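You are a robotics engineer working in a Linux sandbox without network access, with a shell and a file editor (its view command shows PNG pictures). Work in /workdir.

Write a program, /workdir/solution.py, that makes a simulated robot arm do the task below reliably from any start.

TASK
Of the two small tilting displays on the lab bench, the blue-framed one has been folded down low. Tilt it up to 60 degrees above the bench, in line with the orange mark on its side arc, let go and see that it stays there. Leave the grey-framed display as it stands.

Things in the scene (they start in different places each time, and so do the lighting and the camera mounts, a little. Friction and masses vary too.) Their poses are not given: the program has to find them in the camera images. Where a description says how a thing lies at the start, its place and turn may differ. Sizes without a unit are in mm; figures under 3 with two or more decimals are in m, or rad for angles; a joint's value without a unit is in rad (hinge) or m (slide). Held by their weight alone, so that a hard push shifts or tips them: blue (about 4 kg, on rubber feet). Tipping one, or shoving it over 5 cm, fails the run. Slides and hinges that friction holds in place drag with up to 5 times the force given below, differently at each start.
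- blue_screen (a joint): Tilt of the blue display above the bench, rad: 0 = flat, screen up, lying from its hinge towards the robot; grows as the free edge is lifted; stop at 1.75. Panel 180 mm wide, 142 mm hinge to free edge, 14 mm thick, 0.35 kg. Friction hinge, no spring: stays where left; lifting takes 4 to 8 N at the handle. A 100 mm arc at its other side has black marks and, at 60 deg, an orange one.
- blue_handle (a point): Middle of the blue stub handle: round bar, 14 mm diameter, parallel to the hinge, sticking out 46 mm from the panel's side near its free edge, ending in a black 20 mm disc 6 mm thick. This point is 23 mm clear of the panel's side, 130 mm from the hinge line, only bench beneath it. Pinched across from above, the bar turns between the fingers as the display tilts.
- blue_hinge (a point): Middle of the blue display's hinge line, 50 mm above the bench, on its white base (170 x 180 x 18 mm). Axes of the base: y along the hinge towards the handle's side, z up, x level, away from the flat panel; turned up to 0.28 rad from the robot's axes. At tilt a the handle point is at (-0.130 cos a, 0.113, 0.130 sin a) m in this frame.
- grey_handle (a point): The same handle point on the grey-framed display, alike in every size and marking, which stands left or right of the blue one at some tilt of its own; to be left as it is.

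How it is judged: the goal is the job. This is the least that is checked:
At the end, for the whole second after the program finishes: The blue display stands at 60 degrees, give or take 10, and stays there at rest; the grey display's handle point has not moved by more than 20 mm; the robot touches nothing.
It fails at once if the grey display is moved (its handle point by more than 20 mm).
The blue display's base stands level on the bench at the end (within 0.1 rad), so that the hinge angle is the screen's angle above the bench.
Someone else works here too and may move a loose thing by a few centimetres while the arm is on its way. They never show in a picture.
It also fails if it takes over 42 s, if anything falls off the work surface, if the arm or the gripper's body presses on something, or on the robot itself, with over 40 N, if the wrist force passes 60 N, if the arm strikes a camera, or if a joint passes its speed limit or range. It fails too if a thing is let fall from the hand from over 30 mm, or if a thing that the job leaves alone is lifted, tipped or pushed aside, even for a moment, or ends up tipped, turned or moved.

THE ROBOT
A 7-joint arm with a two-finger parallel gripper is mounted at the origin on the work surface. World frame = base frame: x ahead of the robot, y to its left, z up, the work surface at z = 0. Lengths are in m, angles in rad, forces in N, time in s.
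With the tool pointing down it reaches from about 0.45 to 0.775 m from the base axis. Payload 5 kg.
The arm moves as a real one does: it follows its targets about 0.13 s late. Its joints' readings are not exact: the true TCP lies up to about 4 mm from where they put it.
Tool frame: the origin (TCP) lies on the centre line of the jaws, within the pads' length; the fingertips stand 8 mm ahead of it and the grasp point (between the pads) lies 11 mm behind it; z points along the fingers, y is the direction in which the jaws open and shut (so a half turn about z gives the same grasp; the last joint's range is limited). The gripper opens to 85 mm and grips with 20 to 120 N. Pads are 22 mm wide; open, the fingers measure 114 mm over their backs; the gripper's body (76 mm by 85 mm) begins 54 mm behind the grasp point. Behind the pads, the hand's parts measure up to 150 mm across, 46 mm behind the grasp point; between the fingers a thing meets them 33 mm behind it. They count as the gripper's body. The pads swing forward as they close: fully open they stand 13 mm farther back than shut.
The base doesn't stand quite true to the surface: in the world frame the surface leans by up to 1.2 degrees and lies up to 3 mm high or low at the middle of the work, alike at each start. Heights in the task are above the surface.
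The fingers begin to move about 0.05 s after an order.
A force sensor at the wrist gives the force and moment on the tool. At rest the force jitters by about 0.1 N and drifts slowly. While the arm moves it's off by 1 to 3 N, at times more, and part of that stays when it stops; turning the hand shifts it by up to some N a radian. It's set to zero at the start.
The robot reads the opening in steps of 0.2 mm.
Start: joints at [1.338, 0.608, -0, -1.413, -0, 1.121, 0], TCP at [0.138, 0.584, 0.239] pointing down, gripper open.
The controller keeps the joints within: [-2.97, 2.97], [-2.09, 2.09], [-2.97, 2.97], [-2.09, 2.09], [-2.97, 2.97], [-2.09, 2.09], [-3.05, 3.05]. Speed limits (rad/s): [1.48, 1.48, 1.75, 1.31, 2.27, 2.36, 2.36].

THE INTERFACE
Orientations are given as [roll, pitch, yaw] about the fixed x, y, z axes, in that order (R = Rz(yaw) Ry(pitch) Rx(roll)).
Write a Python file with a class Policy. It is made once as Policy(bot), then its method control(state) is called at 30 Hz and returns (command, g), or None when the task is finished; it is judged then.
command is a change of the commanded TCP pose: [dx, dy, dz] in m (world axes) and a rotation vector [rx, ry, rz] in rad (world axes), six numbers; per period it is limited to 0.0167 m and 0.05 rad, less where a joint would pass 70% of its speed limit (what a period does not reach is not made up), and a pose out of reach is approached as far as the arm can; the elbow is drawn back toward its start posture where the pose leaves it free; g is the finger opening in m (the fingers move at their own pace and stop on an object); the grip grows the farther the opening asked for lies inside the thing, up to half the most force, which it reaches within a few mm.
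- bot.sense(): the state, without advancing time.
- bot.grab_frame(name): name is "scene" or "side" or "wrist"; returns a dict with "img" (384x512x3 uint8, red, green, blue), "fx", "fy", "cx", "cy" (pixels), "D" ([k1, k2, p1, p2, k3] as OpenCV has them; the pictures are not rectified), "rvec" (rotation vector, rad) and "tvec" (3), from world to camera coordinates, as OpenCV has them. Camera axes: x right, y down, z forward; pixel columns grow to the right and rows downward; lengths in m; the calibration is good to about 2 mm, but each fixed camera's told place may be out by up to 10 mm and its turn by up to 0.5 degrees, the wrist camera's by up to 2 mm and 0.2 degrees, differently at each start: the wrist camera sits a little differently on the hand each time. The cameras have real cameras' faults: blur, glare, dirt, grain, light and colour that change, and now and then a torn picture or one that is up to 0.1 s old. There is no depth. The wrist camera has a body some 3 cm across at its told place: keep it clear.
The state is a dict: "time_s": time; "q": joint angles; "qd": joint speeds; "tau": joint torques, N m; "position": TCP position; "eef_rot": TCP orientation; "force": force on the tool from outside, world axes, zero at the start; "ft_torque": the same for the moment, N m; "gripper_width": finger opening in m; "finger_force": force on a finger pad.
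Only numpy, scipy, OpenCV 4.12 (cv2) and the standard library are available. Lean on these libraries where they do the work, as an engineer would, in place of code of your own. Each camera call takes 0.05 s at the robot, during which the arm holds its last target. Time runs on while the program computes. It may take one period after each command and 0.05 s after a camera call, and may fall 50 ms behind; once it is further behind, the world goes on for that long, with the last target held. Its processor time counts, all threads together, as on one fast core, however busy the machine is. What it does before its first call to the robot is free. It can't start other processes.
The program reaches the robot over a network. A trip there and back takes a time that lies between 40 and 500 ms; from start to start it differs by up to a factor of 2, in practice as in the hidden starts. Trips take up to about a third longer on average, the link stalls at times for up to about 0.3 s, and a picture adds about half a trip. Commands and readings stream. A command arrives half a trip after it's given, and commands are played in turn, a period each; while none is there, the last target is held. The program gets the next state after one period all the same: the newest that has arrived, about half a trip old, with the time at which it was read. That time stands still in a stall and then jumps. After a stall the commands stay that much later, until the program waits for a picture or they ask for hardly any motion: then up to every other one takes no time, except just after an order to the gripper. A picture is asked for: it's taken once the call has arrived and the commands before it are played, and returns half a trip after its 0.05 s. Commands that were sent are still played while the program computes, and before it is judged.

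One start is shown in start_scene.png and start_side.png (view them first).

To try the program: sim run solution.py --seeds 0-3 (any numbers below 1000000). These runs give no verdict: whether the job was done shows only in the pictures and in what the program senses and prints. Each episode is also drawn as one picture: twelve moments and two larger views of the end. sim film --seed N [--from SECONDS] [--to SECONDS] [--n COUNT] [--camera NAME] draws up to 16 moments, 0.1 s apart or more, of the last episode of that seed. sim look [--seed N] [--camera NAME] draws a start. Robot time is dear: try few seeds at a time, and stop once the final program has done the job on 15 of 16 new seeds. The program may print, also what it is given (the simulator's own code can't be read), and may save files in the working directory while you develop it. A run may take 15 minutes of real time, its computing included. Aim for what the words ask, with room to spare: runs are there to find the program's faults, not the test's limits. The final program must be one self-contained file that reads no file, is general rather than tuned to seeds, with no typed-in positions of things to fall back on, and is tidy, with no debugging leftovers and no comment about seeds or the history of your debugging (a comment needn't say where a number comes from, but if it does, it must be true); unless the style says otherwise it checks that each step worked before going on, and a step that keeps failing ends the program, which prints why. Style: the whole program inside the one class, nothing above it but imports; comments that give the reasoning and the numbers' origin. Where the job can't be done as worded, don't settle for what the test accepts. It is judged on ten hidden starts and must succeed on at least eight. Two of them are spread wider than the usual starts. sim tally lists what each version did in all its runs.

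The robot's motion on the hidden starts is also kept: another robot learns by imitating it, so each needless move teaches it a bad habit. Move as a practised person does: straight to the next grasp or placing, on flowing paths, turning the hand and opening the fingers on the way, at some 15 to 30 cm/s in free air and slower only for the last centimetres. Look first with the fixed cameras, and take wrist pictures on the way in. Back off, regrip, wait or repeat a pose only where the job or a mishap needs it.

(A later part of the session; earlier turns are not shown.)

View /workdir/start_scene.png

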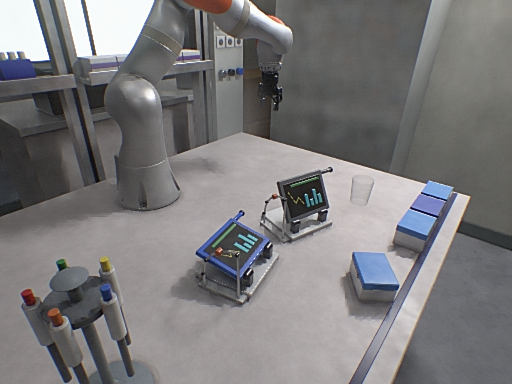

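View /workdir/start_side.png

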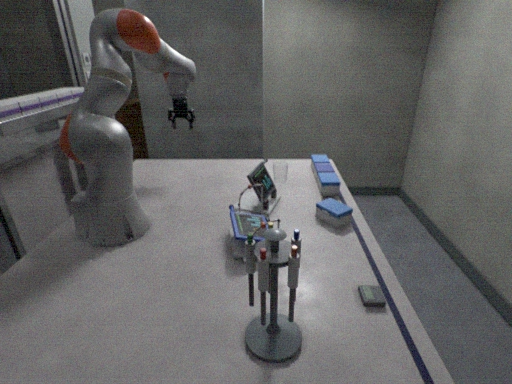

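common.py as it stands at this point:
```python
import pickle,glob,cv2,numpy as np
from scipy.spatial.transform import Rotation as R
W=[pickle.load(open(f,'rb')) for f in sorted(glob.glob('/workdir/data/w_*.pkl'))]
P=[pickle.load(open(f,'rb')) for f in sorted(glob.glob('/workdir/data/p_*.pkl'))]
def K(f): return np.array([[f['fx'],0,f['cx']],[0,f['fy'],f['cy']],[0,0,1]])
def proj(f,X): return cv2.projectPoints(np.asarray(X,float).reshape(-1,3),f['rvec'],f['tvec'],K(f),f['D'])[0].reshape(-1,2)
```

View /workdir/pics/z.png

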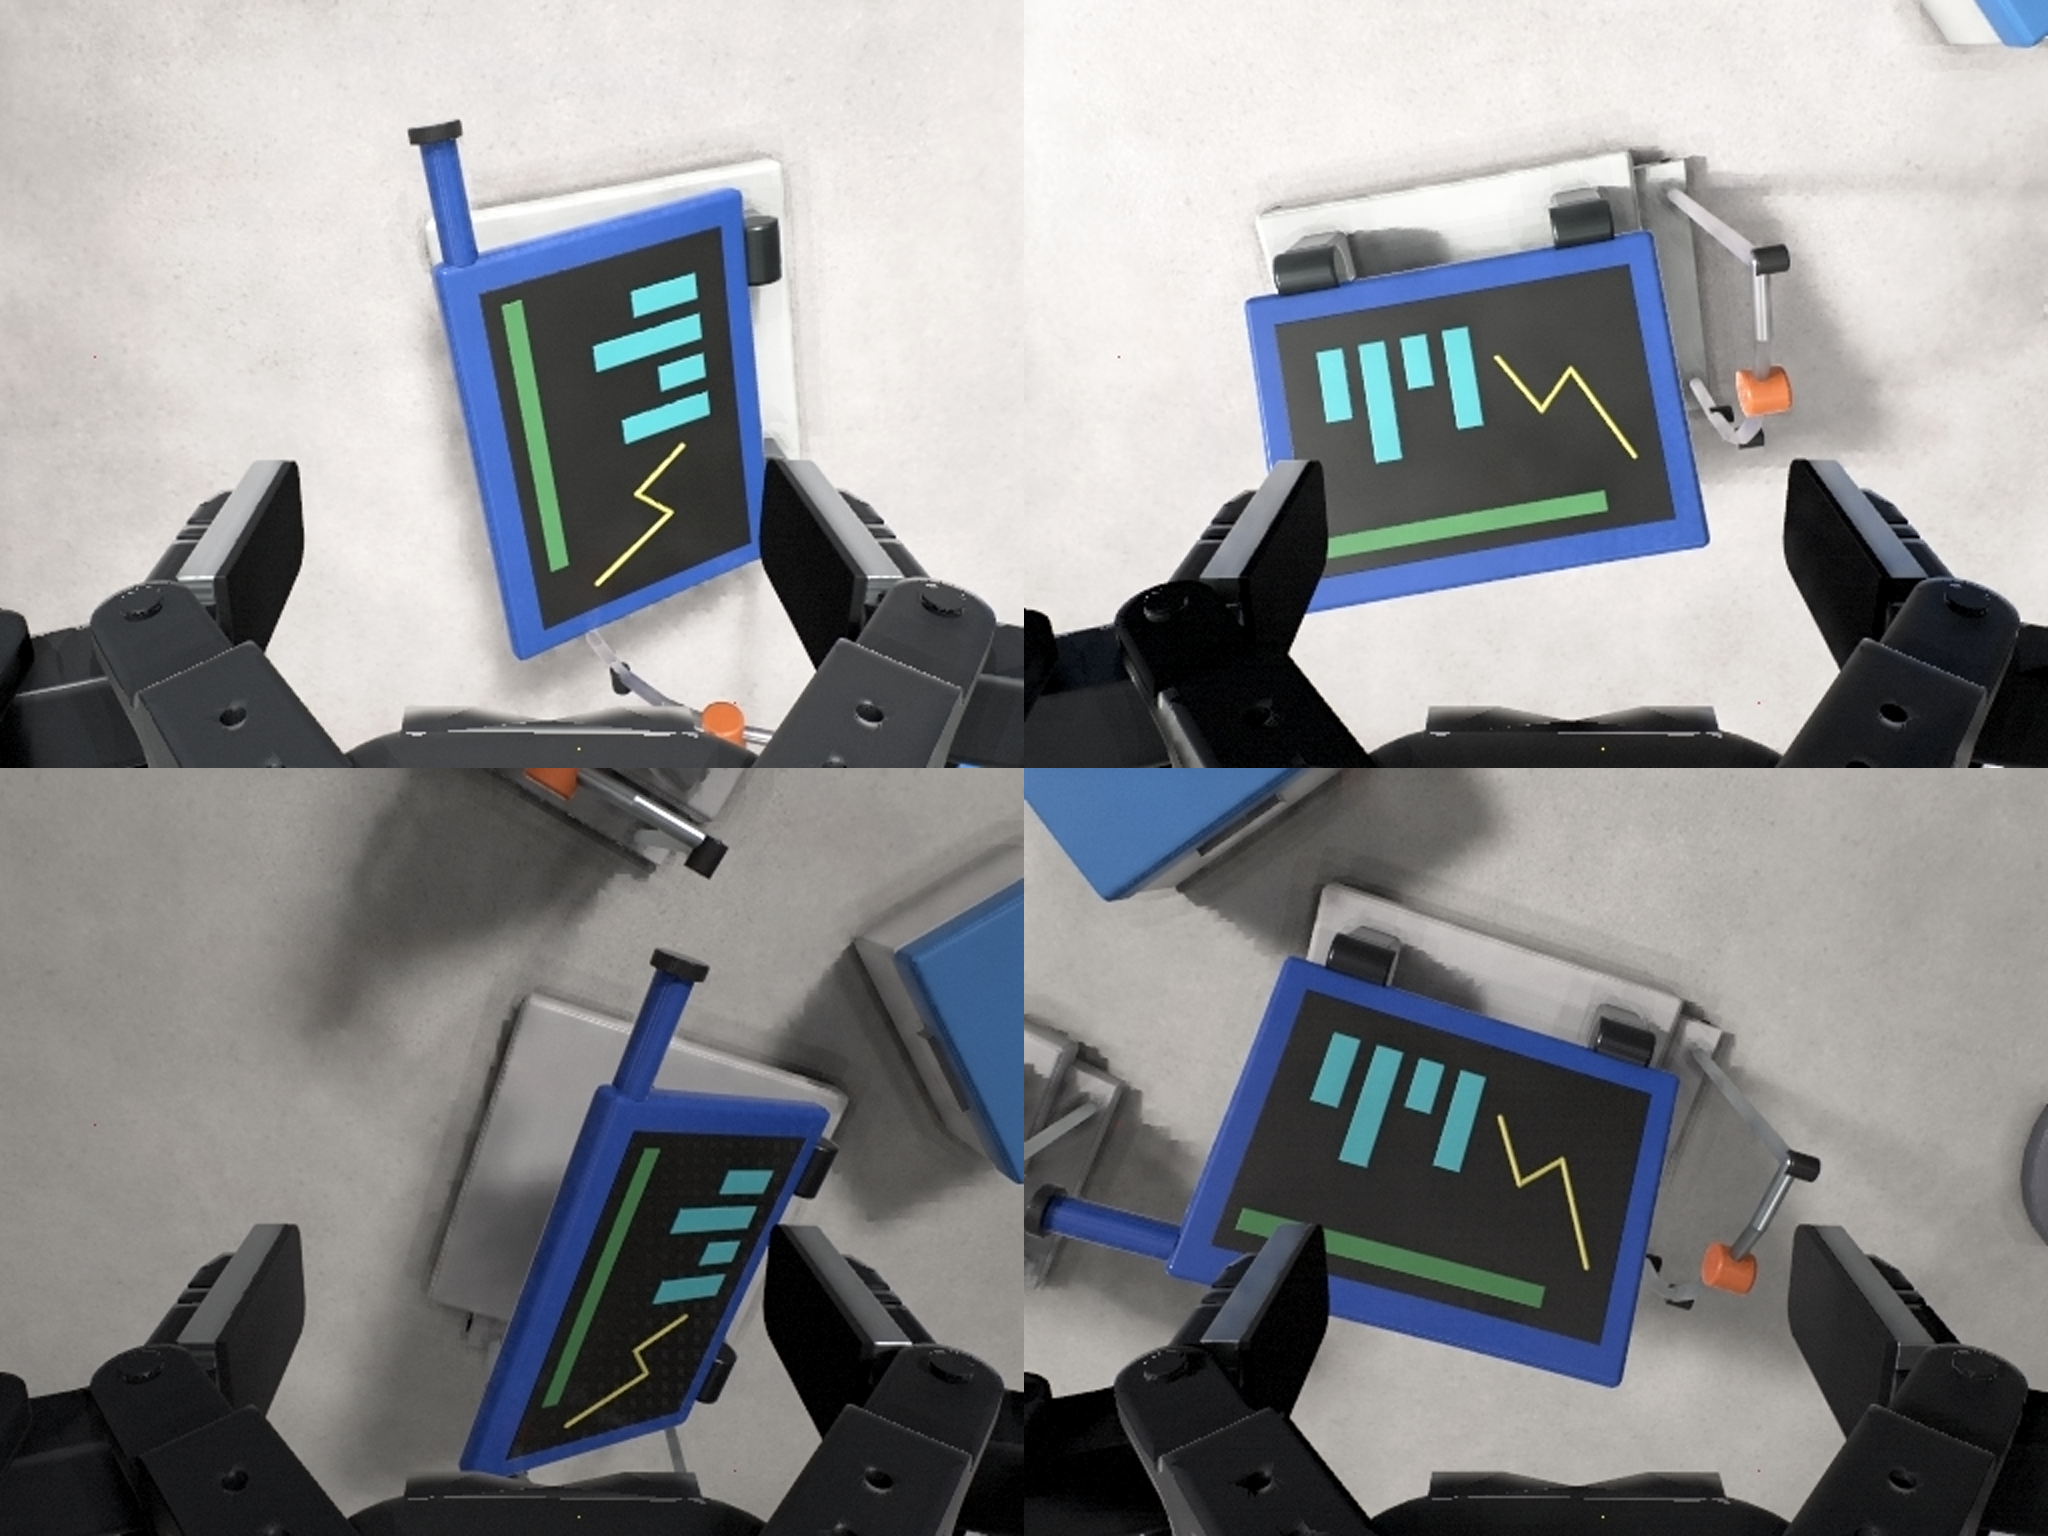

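```bash
cd /workdir; cat > ba.py <<'E'
from common import *
from scipy.optimize import least_squares
obs=[(1,1,(0,0),dict(a=(480,294),b=(720,227),c=(751,542),d=(544,630),disc=(435,131),y0=(683,445),y1=(637,494),y2=(671,513),y3=(597,583),o=(723,724))),
(1,7,(1024,0),dict(b=(1274,323),c=(1632,264),d=(1674,518),y0=(1497,357),y1=(1541,410),y2=(1571,369),y3=(1635,457),o=(1764,390),k=(1771,259))),
(0,4,(0,768),dict(a=(632,1132),b=(797,1138),d=(508,1459),c=(688,1406),disc=(679,965),y0=(686,1316),y1=(635,1352),y2=(646,1374),y3=(567,1426))),
(0,6,(1024,768),dict(b=(1307,990),c=(1652,1094),d=(1601,1345),a=(1212,1245),y0=(1500,1117),y1=(1519,1185),y2=(1562,1159),y3=(1587,1268),o=(1729,1268),k=(1803,1167)))]
def w(p,X,a=None):
    X=np.atleast_2d(X);a=p[4] if a is None else a
    L=np.c_[-X[:,0]*np.cos(a)+X[:,2]*np.sin(a),X[:,1],X[:,0]*np.sin(a)+X[:,2]*np.cos(a)]
    return p[:3]+R.from_euler('z',p[3]).apply(L)
def res(x):
    r=[];u0,u1,v,dv,ov=x[10:15];Y=x[15:].reshape(4,2)
    M=dict(a=(u1,v,.0075),b=(u0,v,.0075),c=(u0,-v,.0075),d=(u1,-v,.0075),disc=(.13,dv,0),o=(.1,ov,0),k=(.1,ov,0),**{'y%d'%i:(*Y[i],.008) for i in range(4)})
    for s,i,off,d in obs:
        for k,q in d.items():
            r+=list(proj(W[s]['wrist'][i],w(x[5*s:5*s+5],M[k],{'o':np.pi/3,'k':np.pi/2}.get(k)))[0]-(np.array(q)-off-.5)/2)
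    return np.array(r)
x=np.r_[.7,-.1,.05,-.3,.5,.7,.2,.05,.2,.5,.02,.13,.08,.139,-.11,[.05,0]*4]
s=least_squares(res,x);np.set_printoptions(precision=4,suppress=True);print(s.x,np.std(s.fun),s.fun.round(1))
U,V=np.meshgrid(np.arange(-20,160,.2)/1e3,np.arange(-110,150,.2)/1e3,indexing='ij')
ims=[]
for sc,i in[(1,1),(1,7),(0,6),(0,5)]:
    f=W[sc]['wrist'][i];m=proj(f,w(s.x[5*sc:5*sc+5],np.c_[U.ravel(),V.ravel(),U.ravel()*0+.0075])).reshape(*U.shape,2).astype('f')
    im=cv2.remap(f['img'],m,None,cv2.INTER_CUBIC)
    I=im.astype(int)
    for nm,mask in (('cyan',(I[...,1]-I[...,0]>45)&(abs(I[...,1]-I[...,2])<25)),('green',(I[...,1]-I[...,2]>25)&(I[...,1]-I[...,0]>25)),('blue',I[...,2]-I[...,1]>40)):
        n,l,st,c=cv2.connectedComponentsWithStats(mask.astype('uint8'))
        for t in st[1:]:
            if t[4]>2000: print(sc,i,nm,'u %.1f %.1f v %.1f %.1f'%(t[1]*.2-20,(t[1]+t[3])*.2-20,t[0]*.2-110,(t[0]+t[2])*.2-110))
    im=im[...,::-1].copy();im[::50,:]//=2;im[:,::50]//=2;ims.append(im)
cv2.imwrite('pics/z.png',np.vstack([np.hstack(ims[:2]),np.hstack(ims[2:])]))
E
python3 ba.py
```

View /workdir/pics/z.png

```text
[ 0.6642 -0.1279  0.0445 -0.3027  0.6112  0.6608  0.2418  0.0507  0.1711
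  0.4064  0.0198  0.1284  0.0765  0.1371 -0.1122  0.0501 -0.015   0.0758
 -0.0301  0.0605 -0.0453  0.101  -0.0651] 1.2785687406534179 [-0.1 -0.9 -1.3 -1.  -0.6 -0.8  0.4  0.7  1.1 -0.9 -0.9 -0.7 -0.6 -0.2
 -0.7 -0.4  0.   0.8  0.1  4.7  2.7 -1.  -2.  -0.6 -0.1  1.1  0.3 -0.9
  0.4 -0.3  0.1 -0.5 -0.4 -0.1  1.5 -0.8 -2.7  0.2  0.3 -0.7  2.3 -0.2
  0.3  2.  -4.1  3.3 -1.8 -0.  -0.8  0.2 -0.3 -0.1  0.1  0.3  0.   0.8
  1.5 -0.1 -0.9 -0.8 -1.9 -0.2  0.1 -1.  -0.  -0.3 -0.1 -0.4  0.   0.1
 -0.8 -0.4  1.9  0.3 -3.2 -1.3]
1 1 cyan u 33.0 77.8 v -6.6 6.2
1 1 cyan u 33.0 57.0 v 11.6 24.0
1 1 cyan u 32.8 86.0 v 29.4 42.4
1 1 cyan u 32.8 65.2 v 47.8 60.2
1 1 green u 112.0 121.6 v -50.8 69.8
1 1 blue u 6.6 145.0 v -87.6 133.2
1 7 cyan u 35.2 78.6 v -4.4 7.8
1 7 cyan u 35.4 58.4 v 14.0 26.2
1 7 cyan u 35.4 87.0 v 31.8 44.6
1 7 cyan u 35.6 66.8 v 50.6 62.8
1 7 green u 112.2 122.6 v -50.8 68.6
1 7 blue u 7.0 142.6 v -88.8 91.0
0 6 cyan u 35.0 77.4 v -4.4 6.6
0 6 cyan u 35.0 57.2 v 14.0 24.8
0 6 cyan u 35.0 85.6 v 32.0 43.2
0 6 cyan u 35.0 65.2 v 50.6 61.6
0 6 green u 112.8 121.4 v -50.4 38.6
0 6 green u 113.4 121.2 v 56.0 70.6
0 6 blue u 8.0 143.2 v -87.8 133.6
0 5 cyan u 33.8 64.4 v 50.8 61.6
0 5 cyan u 34.0 85.2 v 32.2 43.4
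0 5 cyan u 34.4 56.6 v 14.4 25.2
0 5 cyan u 34.8 77.4 v -3.8 7.2
0 5 green u 112.6 121.8 v -49.4 71.0
0 5 blue u 8.0 147.6 v -84.8 99.4
```

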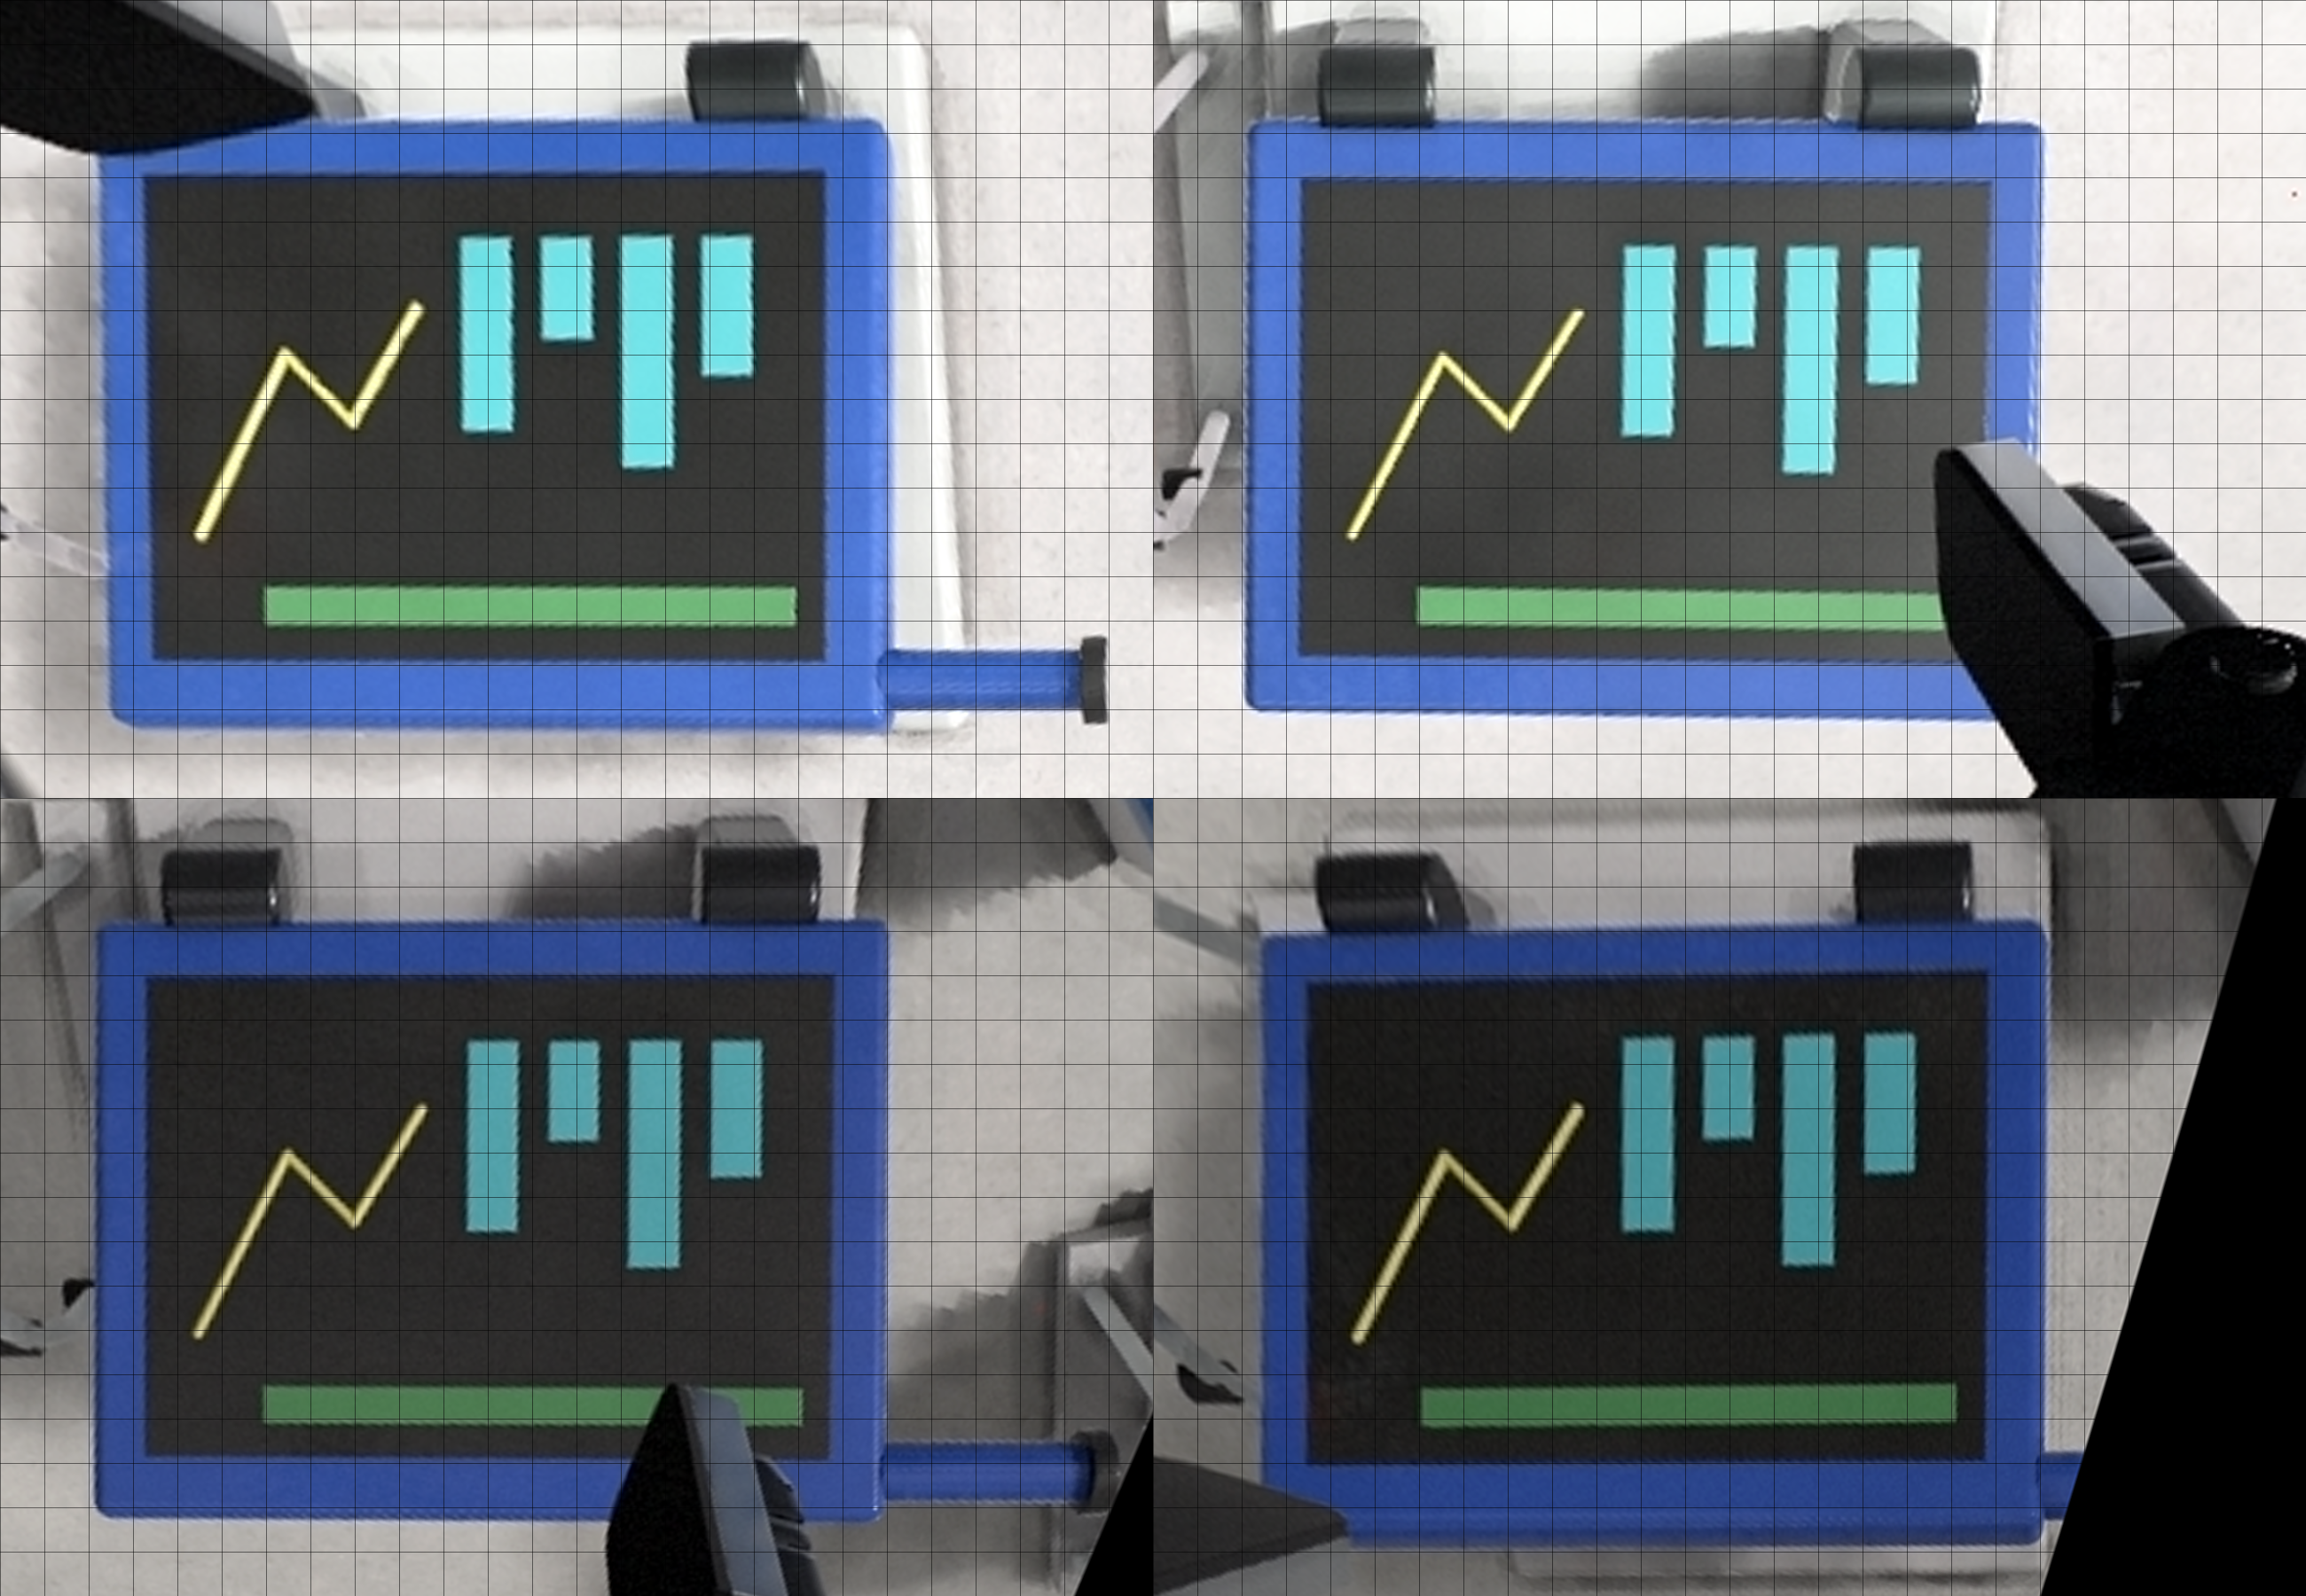

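```bash
cd /workdir; cat > vis.py <<'E'
import cv2
import numpy as np
from scipy.optimize import least_squares
from scipy.spatial.transform import Rotation


class Vis:
    HINGE_Z = 0.050
    HANDLE = np.array([0.130, 0.113, 0.0])
    BAR_RADIUS = 0.007
    PANEL = (0.007, 0.142, -0.090, 0.090)
    FACE = 0.007
    SCREEN = (0.020, 0.129, -0.0778, 0.0778)
    GRAPHICS = ((0.034, 0.078, -0.0045, 0.007), (0.034, 0.057, 0.014, 0.0255),
                (0.034, 0.086, 0.0325, 0.044), (0.034, 0.065, 0.051, 0.0625),
                (0.113, 0.122, -0.051, 0.071))
    HAND_OUTLINE = ((0, 292), (85, 238), (125, 221), (160, 221), (160, 290), (142, 325), (172, 346),
                    (385, 346), (392, 325), (372, 290), (372, 221), (408, 221), (450, 238), (512, 280),
                    (512, 384), (0, 384))

    @staticmethod
    def to_world(pose, points):
        x, y, z, yaw, tilt, lean = pose
        c, s = np.cos(tilt), np.sin(tilt)
        panel = np.array([[-c, 0, s], [0, 1, 0], [s, 0, c]])
        base = Rotation.from_euler("xz", [lean, yaw]).as_matrix()
        return np.asarray(points) @ (base @ panel).T + [x, y, z]

    @staticmethod
    def project(view, points):
        cam = points @ view["R"].T + view["tvec"]
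        x, y = cam[..., 0] / cam[..., 2], cam[..., 1] / cam[..., 2]
        return np.stack([view["fx"] * x + view["cx"], view["fy"] * y + view["cy"]], -1)

    def prepare(self, name, frame):
        K = np.array([[frame["fx"], 0, frame["cx"]], [0, frame["fy"], frame["cy"]], [0, 0, 1]])
        h, w = frame["img"].shape[:2]
        maps = cv2.initUndistortRectifyMap(K, frame["D"], None, K, (w, h), cv2.CV_16SC2)
        seen = np.ones((h, w), np.uint8)
        if name == "wrist":
            cv2.fillPoly(seen, [np.array(self.HAND_OUTLINE)], 0)
        seen = cv2.remap(seen, *maps, cv2.INTER_NEAREST)
        img = cv2.GaussianBlur(cv2.remap(frame["img"], *maps, cv2.INTER_LINEAR).astype(np.float32), (0, 0), 0.7)
        white = np.median(img[h // 3::8, ::8].reshape(-1, 3), axis=0)
        r, g, b = cv2.split(img * (1 / white).astype(np.float32))
        R = Rotation.from_rotvec(frame["rvec"]).as_matrix()
        return dict(frame, R=R, eye=-R.T @ frame["tvec"], seen=seen.astype(np.float32),
                    blue=b - g, green=g - r, level=white.mean())

    @staticmethod
    def sample(image, pixels):
        return cv2.remap(image, pixels.astype(np.float32), None, cv2.INTER_LINEAR)

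    def outline(self, rect, grow=0.0, w=None):
        u0, u1, v0, v1 = np.array(rect) + [-grow, grow, -grow, grow]
        w = self.FACE if w is None else w
        return np.array([[u0, v0, w], [u1, v0, w], [u1, v1, w], [u0, v1, w]])

    def ring(self, grow, n):
        c = self.outline(self.SCREEN, grow)
        t = ((np.arange(n) + 0.5) / n)[:, None, None]
        return (c + t * (np.roll(c, -1, 0) - c)).reshape(-1, 3)

    def search(self, view, centre, half, yaws, tilts, count):
        cell, pad, layer = 0.005, 42, 0.005
        nx, ny = (2 * np.round(np.array(half) / cell) + 1).astype(int)
        gx = centre[0] + cell * (np.arange(nx + 2 * pad) - pad - nx // 2)
        gy = centre[1] + cell * (np.arange(ny + 2 * pad) - pad - ny // 2)
        grid = np.stack(np.meshgrid(gx, gy, [0.0], indexing="ij"), -1)[:, :, 0]
        blue = np.tanh(np.maximum(view["blue"] - 0.03, 0) / 0.15) * view["seen"]
        blue = cv2.GaussianBlur(blue, (0, 0), 0.002 * view["fx"] / np.linalg.norm(view["eye"] - [*centre, 0.1]))
        bar = [[self.HANDLE[0], v, 0] for v in (0.10, 0.11, 0.12, 0.13)]
        parts = [(self.ring(0.006, 7), 1.0), (bar, 1.0), (self.ring(-0.008, 5), -0.9), (self.ring(0.030, 5), -0.7)]
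        points = np.vstack([p for p, _ in parts])
        weights = np.concatenate([np.full(len(p), k) for p, k in parts])
        layers, found = {}, []
        for yaw in yaws:
            for tilt in tilts:
                at = np.round(self.to_world([0, 0, self.HINGE_Z, yaw, tilt, 0], points) / [cell, cell, layer]).astype(int)
                score = np.zeros((nx, ny), np.float32)
                for (i, j, k), weight in zip((at + [pad, pad, 0]).tolist(), weights.tolist()):
                    if k not in layers:
                        layers[k] = self.sample(blue, self.project(view, grid + [0, 0, k * layer]))
                    score += weight * layers[k][i:i + nx, j:j + ny]
                i, j = np.unravel_index(score.argmax(), score.shape)
                found.append((score[i, j], np.array([gx[i + pad], gy[j + pad], self.HINGE_Z, yaw, tilt, 0])))
        found.sort(key=lambda f: -f[0])
        self.sc=found[0][0]
        return [pose for _, pose in found[:count]]

    def edges(self, view, pose):
        """rows: start, end, a point on the coloured side, is_graphic"""
        out = []
        def polygon(corners, sign, graphic):
            for a, b in zip(corners, np.roll(corners, -1, 0)):
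                out.append((a, b, corners.mean(0), sign, graphic))
        box = np.vstack([self.outline(self.PANEL, -0.0003, w) for w in (self.FACE - 0.0005, 0.0005 - self.FACE)])
        hull = cv2.convexHull(self.project(view, self.to_world(pose, box)).astype(np.float32), returnPoints=False)
        polygon(box[hull.ravel()], 1, False)
        origin = self.to_world(pose, np.zeros(3))
        eye = (self.to_world(pose, np.eye(3)) - origin) @ (view["eye"] - origin)
        side = np.cross(eye - self.HANDLE, [0, 1, 0])
        side *= self.BAR_RADIUS / np.linalg.norm(side)
        for s in (side, -side):
            out.append((self.HANDLE + s - [0, 0.018, 0], self.HANDLE + s + [0, 0.018, 0], self.HANDLE, 1, False))
        polygon(self.outline(self.SCREEN), -1, False)
        for rect in self.GRAPHICS:
            polygon(self.outline(rect), 1, True)
        rows = []
        for a, b, inside, sign, graphic in out:
            n = max(1, int(np.linalg.norm(b - a) / 0.007))
            t = ((np.arange(n) + 0.5) / n)[:, None]
            rows.append(np.hstack([a + t * (b - a), np.tile([*(b - a) * 0.01, *inside, sign, graphic], (n, 1))]))
        rows = np.vstack(rows)
        return rows[:, :3], rows[:, 3:6], rows[:, 6:9], rows[:, 9], rows[:, 10] > 0

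    def refine(self, view, pose, z_sd=0.006):
        pixel = np.linalg.norm(view["eye"] - self.to_world(pose, [0.075, 0, 0])) / view["fx"]
        for reach in (0.010, 0.006, 0.004, 0.003):
            points, along, inside, sign, graphic = self.edges(view, pose)
            p, q, c = self.project(view, self.to_world(pose, np.stack([points, points + along, inside])))
            normal = (q - p)[:, ::-1] * [1, -1]
            normal *= (sign * np.sign(np.sum(normal * (c - p), 1)) / (np.linalg.norm(normal, axis=1) + 1e-9))[:, None]
            n = int(np.ceil(2 * max(reach / pixel, 2.0))) + 2
            steps = 0.5 * np.arange(-n, n + 1)
            probe = p[:, None] + steps[:, None] * normal[:, None]
            profile = np.where(graphic[:, None], self.sample(view["green"], probe), self.sample(view["blue"], probe))
            rise = profile[:, 4:] - profile[:, :-4]
            visible = self.sample(view["seen"], probe).min(1) > 0.99
            k = rise.argmax(1)
            peak = rise.max(1)
            ok = visible & (peak > 0.04) & (k > 0) & (k < rise.shape[1] - 1)
            if ok.sum() < 20:
                return pose, 0.0, 0
            top = np.maximum(rise - 0.6 * peak[:, None], 0) * (np.abs(np.arange(rise.shape[1]) - k[:, None]) <= 4)
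            offset = top @ steps[2:-2] / (top.sum(1) + 1e-9)
            target = p + offset[:, None] * normal
            def residual(x):
                miss = np.sum((self.project(view, self.to_world(x, points[ok])) - target[ok]) * normal[ok], 1)
                return miss
            # robust weights
            for _ in range(2):
                r0 = residual(pose)
                scale = max(0.7, 1.5 * np.median(np.abs(r0)))
                wt = 1 / np.sqrt(1 + (r0 / scale) ** 2) / (3 * scale)
                fit = least_squares(lambda x: np.r_[wt * residual(x), (x[2] - self.HINGE_Z) / z_sd, x[5] / 0.012], pose, method="lm", max_nfev=20, xtol=1e-4, ftol=1e-3)
                pose = fit.x
        good = np.abs(residual(pose)) < max(0.9, 0.0012 / pixel)
        self.dbg=(target[ok],good,residual(pose),points[ok],normal[ok])
        return pose, good.sum() / visible.sum(), good.sum()
E
cat > t1.py <<'E'
from common import *
from vis import Vis
import time,sys
cv2.setNumThreads(1)
np.set_printoptions(precision=3,suppress=True,linewidth=150)
V=Vis()
def draw(f,pose,z=2,size=256):
    im=f['img'][...,::-1]
    c=proj(f,V.to_world(pose,[.075,0.02,0]))[0]
    M=np.array([[z,0,size/2-z*c[0]],[0,z,size/2-z*c[1]]]);o=cv2.warpAffine(im,M,(size,size),flags=cv2.INTER_CUBIC)
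    for r in (V.PANEL,V.SCREEN):
        for q in proj(f,V.to_world(pose,np.vstack([V.outline(r),V.HANDLE]))): cv2.circle(o,tuple(np.round(M@[*q,1]).astype(int).tolist()),2,(0,0,255),-1)
    return o
if __name__=='__main__':
  ims=[]
  for n,d in enumerate(P):
    for cam in ('scene','side'):
        t=time.process_time();v=V.prepare(cam,d[cam][0]);t1=time.process_time()
        c=V.search(v,(.66,.02),(.2,.42),np.arange(-.5,.51,.125),np.arange(.05,.9,.13),3);t2=time.process_time()
        r=max((V.refine(v,p,.002) for p in c),key=lambda r:r[1]);t3=time.process_time()
        print(n,cam,'%.1f'%V.sc,c[0],r[0],'q %.2f %d'%r[1:],V.to_world(r[0],V.HANDLE),np.diff([t,t1,t2,t3]))
        ims.append(draw(d[cam][0],r[0]))
  cv2.imwrite('pics/z.png',np.vstack([np.hstack(ims[i:i+8]) for i in range(0,32,8)]))
E
OMP_NUM_THREADS=1 python3 t1.py
```

View /workdir/pics/z.png

```text
0 scene 24.1 [ 0.66   0.235  0.05  -0.125  0.57   0.   ] [ 0.661  0.236  0.051 -0.084  0.598  0.008] q 0.88 228 [0.563 0.357 0.125] [0.044 0.16  0.183]
0 side 15.5 [ 0.67   0.23   0.05  -0.125  0.57   0.   ] [ 0.671  0.225  0.05  -0.087  0.598  0.006] q 0.76 196 [0.574 0.347 0.124] [0.024 0.123 0.175]
1 scene 22.9 [ 0.545 -0.25   0.05   0.5    0.05   0.   ] [ 0.544 -0.255  0.049  0.471  0.058 -0.004] q 0.72 185 [ 0.377 -0.214  0.056] [0.012 0.122 0.176]
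1 side 20.3 [ 0.545 -0.275  0.05   0.5    0.18   0.   ] [ 0.543 -0.274  0.05   0.462  0.196 -0.004] q 0.66 169 [ 0.379 -0.23   0.074] [0.01  0.127 0.205]
2 scene 21.2 [ 0.625  0.07   0.05  -0.5    0.44   0.   ] [ 0.613  0.064  0.05  -0.704  0.415  0.004] q 0.92 238 [0.595 0.227 0.102] [0.009 0.196 0.253]
2 side 13.3 [ 0.63   0.085  0.05  -0.5    0.31   0.   ] [ 0.627  0.069  0.05  -0.692  0.412  0.002] q 0.69 179 [0.607 0.232 0.102] [0.009 0.127 0.233]
3 scene 26.2 [ 0.645 -0.305  0.05   0.125  0.05   0.   ] [ 0.646 -0.306  0.049  0.097  0.1   -0.001] q 0.81 208 [ 0.507 -0.206  0.062] [0.012 0.147 0.231]
3 side 16.7 [ 0.65  -0.32   0.05   0.125  0.18   0.   ] [ 0.65  -0.317  0.05   0.089  0.176 -0.005] q 0.56 144 [ 0.513 -0.216  0.072] [0.015 0.139 0.254]
4 scene 12.3 [0.645 0.25  0.05  0.125 0.44  0.   ] [0.647 0.254 0.05  0.158 0.422 0.002] q 0.48 124 [0.512 0.347 0.104] [0.01  0.154 0.196]
4 side 13.3 [0.66  0.26  0.05  0.125 0.31  0.   ] [0.658 0.251 0.05  0.16  0.392 0.001] q 0.59 152 [0.522 0.343 0.1  ] [0.011 0.128 0.184]
5 scene 28.8 [ 0.665 -0.13   0.05  -0.25   0.57   0.   ] [ 0.664 -0.13   0.049 -0.299  0.538 -0.001] q 0.92 238 [0.591 0.011 0.116] [0.011 0.134 0.2  ]
5 side 17.1 [ 0.665 -0.115  0.05  -0.25   0.57   0.   ] [ 0.66  -0.129  0.05  -0.287  0.64   0.001] q 0.61 158 [0.592 0.008 0.128] [0.013 0.177 0.292]
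6 scene 22.9 [ 0.595  0.21   0.05  -0.125  0.18   0.   ] [ 0.593  0.214  0.05  -0.143  0.155  0.004] q 0.85 220 [0.482 0.344 0.07 ] [0.01  0.143 0.187]
6 side 15.0 [ 0.605  0.215  0.05  -0.125  0.18   0.   ] [ 0.606  0.218  0.05  -0.156  0.172 -0.   ] q 0.67 173 [0.497 0.35  0.072] [0.011 0.149 0.214]
7 scene 28.0 [ 0.64 -0.07  0.05  0.    0.31  0.  ] [ 0.638 -0.064  0.05   0.012  0.291  0.005] q 0.95 244 [0.512 0.047 0.088] [0.012 0.13  0.186]
7 side 16.1 [ 0.64  -0.075  0.05   0.     0.31   0.   ] [ 0.639 -0.08   0.05   0.012  0.387  0.002] q 0.71 184 [0.517 0.031 0.099] [0.011 0.132 0.184]
8 scene 27.8 [ 0.695 -0.14   0.05   0.     0.31   0.   ] [ 0.693 -0.141  0.049 -0.046  0.299  0.002] q 0.93 239 [ 0.574 -0.023  0.088] [0.01  0.127 0.184]
8 side 19.7 [ 0.695 -0.14   0.05   0.     0.31   0.   ] [ 0.692 -0.146  0.05  -0.032  0.381  0.001] q 0.74 192 [ 0.575 -0.029  0.098] [0.011 0.136 0.197]
9 scene 14.9 [0.58  0.245 0.05  0.125 0.31  0.   ] [ 0.584  0.253  0.05   0.188  0.333 -0.002] q 0.64 165 [0.442 0.341 0.092] [0.017 0.141 0.211]
9 side 12.8 [0.575 0.245 0.05  0.125 0.31  0.   ] [0.574 0.25  0.05  0.187 0.369 0.003] q 0.65 168 [0.433 0.338 0.097] [0.012 0.147 0.203]
10 scene 23.2 [ 0.59 -0.12  0.05  0.    0.57  0.  ] [ 0.589 -0.117  0.049  0.026  0.546 -0.001] q 0.82 211 [ 0.475 -0.007  0.117] [0.01  0.125 0.26 ]
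10 side 19.1 [ 0.585 -0.11   0.05   0.     0.57   0.   ] [ 0.585 -0.118  0.05   0.014  0.634  0.003] q 0.80 207 [ 0.479 -0.006  0.127] [0.015 0.224 0.272]
11 scene 23.1 [ 0.555  0.105  0.05  -0.5    0.44   0.   ] [ 0.545  0.102  0.049 -0.663  0.391  0.001] q 0.92 237 [0.52  0.265 0.099] [0.012 0.147 0.211]
11 side 18.0 [ 0.56   0.125  0.05  -0.5    0.44   0.   ] [ 0.554  0.129  0.05  -0.647  0.405  0.001] q 0.81 209 [0.527 0.291 0.101] [0.012 0.18  0.258]
12 scene 26.4 [ 0.55  -0.135  0.05   0.125  0.44   0.   ] [ 0.546 -0.139  0.049  0.05   0.42  -0.002] q 0.82 211 [ 0.421 -0.032  0.102] [0.015 0.165 0.221]
12 side 20.5 [ 0.525 -0.145  0.05   0.     0.57   0.   ] [ 0.526 -0.136  0.05   0.055  0.574  0.002] q 0.80 206 [ 0.411 -0.03   0.12 ] [0.012 0.145 0.193]
13 scene 26.9 [ 0.68   0.15   0.05  -0.125  0.57   0.   ] [ 0.681  0.152  0.05  -0.114  0.564  0.005] q 0.95 246 [0.584 0.276 0.12 ] [0.02  0.165 0.226]
13 side 15.1 [ 0.68   0.17   0.05  -0.125  0.57   0.   ] [ 0.677  0.163  0.05  -0.108  0.623  0.   ] q 0.70 181 [0.584 0.287 0.126] [0.017 0.141 0.199]
14 scene 26.4 [ 0.65   0.145  0.05  -0.125  0.57   0.   ] [ 0.652  0.15   0.05  -0.106  0.558  0.005] q 0.95 246 [0.554 0.274 0.119] [0.013 0.175 0.22 ]
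14 side 15.0 [ 0.655  0.15   0.05  -0.125  0.57   0.   ] [ 0.652  0.144  0.05  -0.125  0.656  0.004] q 0.67 173 [0.564 0.268 0.129] [0.025 0.157 0.222]
15 scene 26.8 [ 0.58  -0.125  0.05   0.     0.31   0.   ] [ 0.584 -0.122  0.049  0.042  0.348  0.001] q 0.93 241 [ 0.457 -0.014  0.094] [0.027 0.194 0.254]
15 side 18.4 [ 0.585 -0.16   0.05   0.     0.44   0.   ] [ 0.586 -0.153  0.05   0.033  0.462  0.003] q 0.68 176 [ 0.466 -0.044  0.108] [0.012 0.154 0.268]
```

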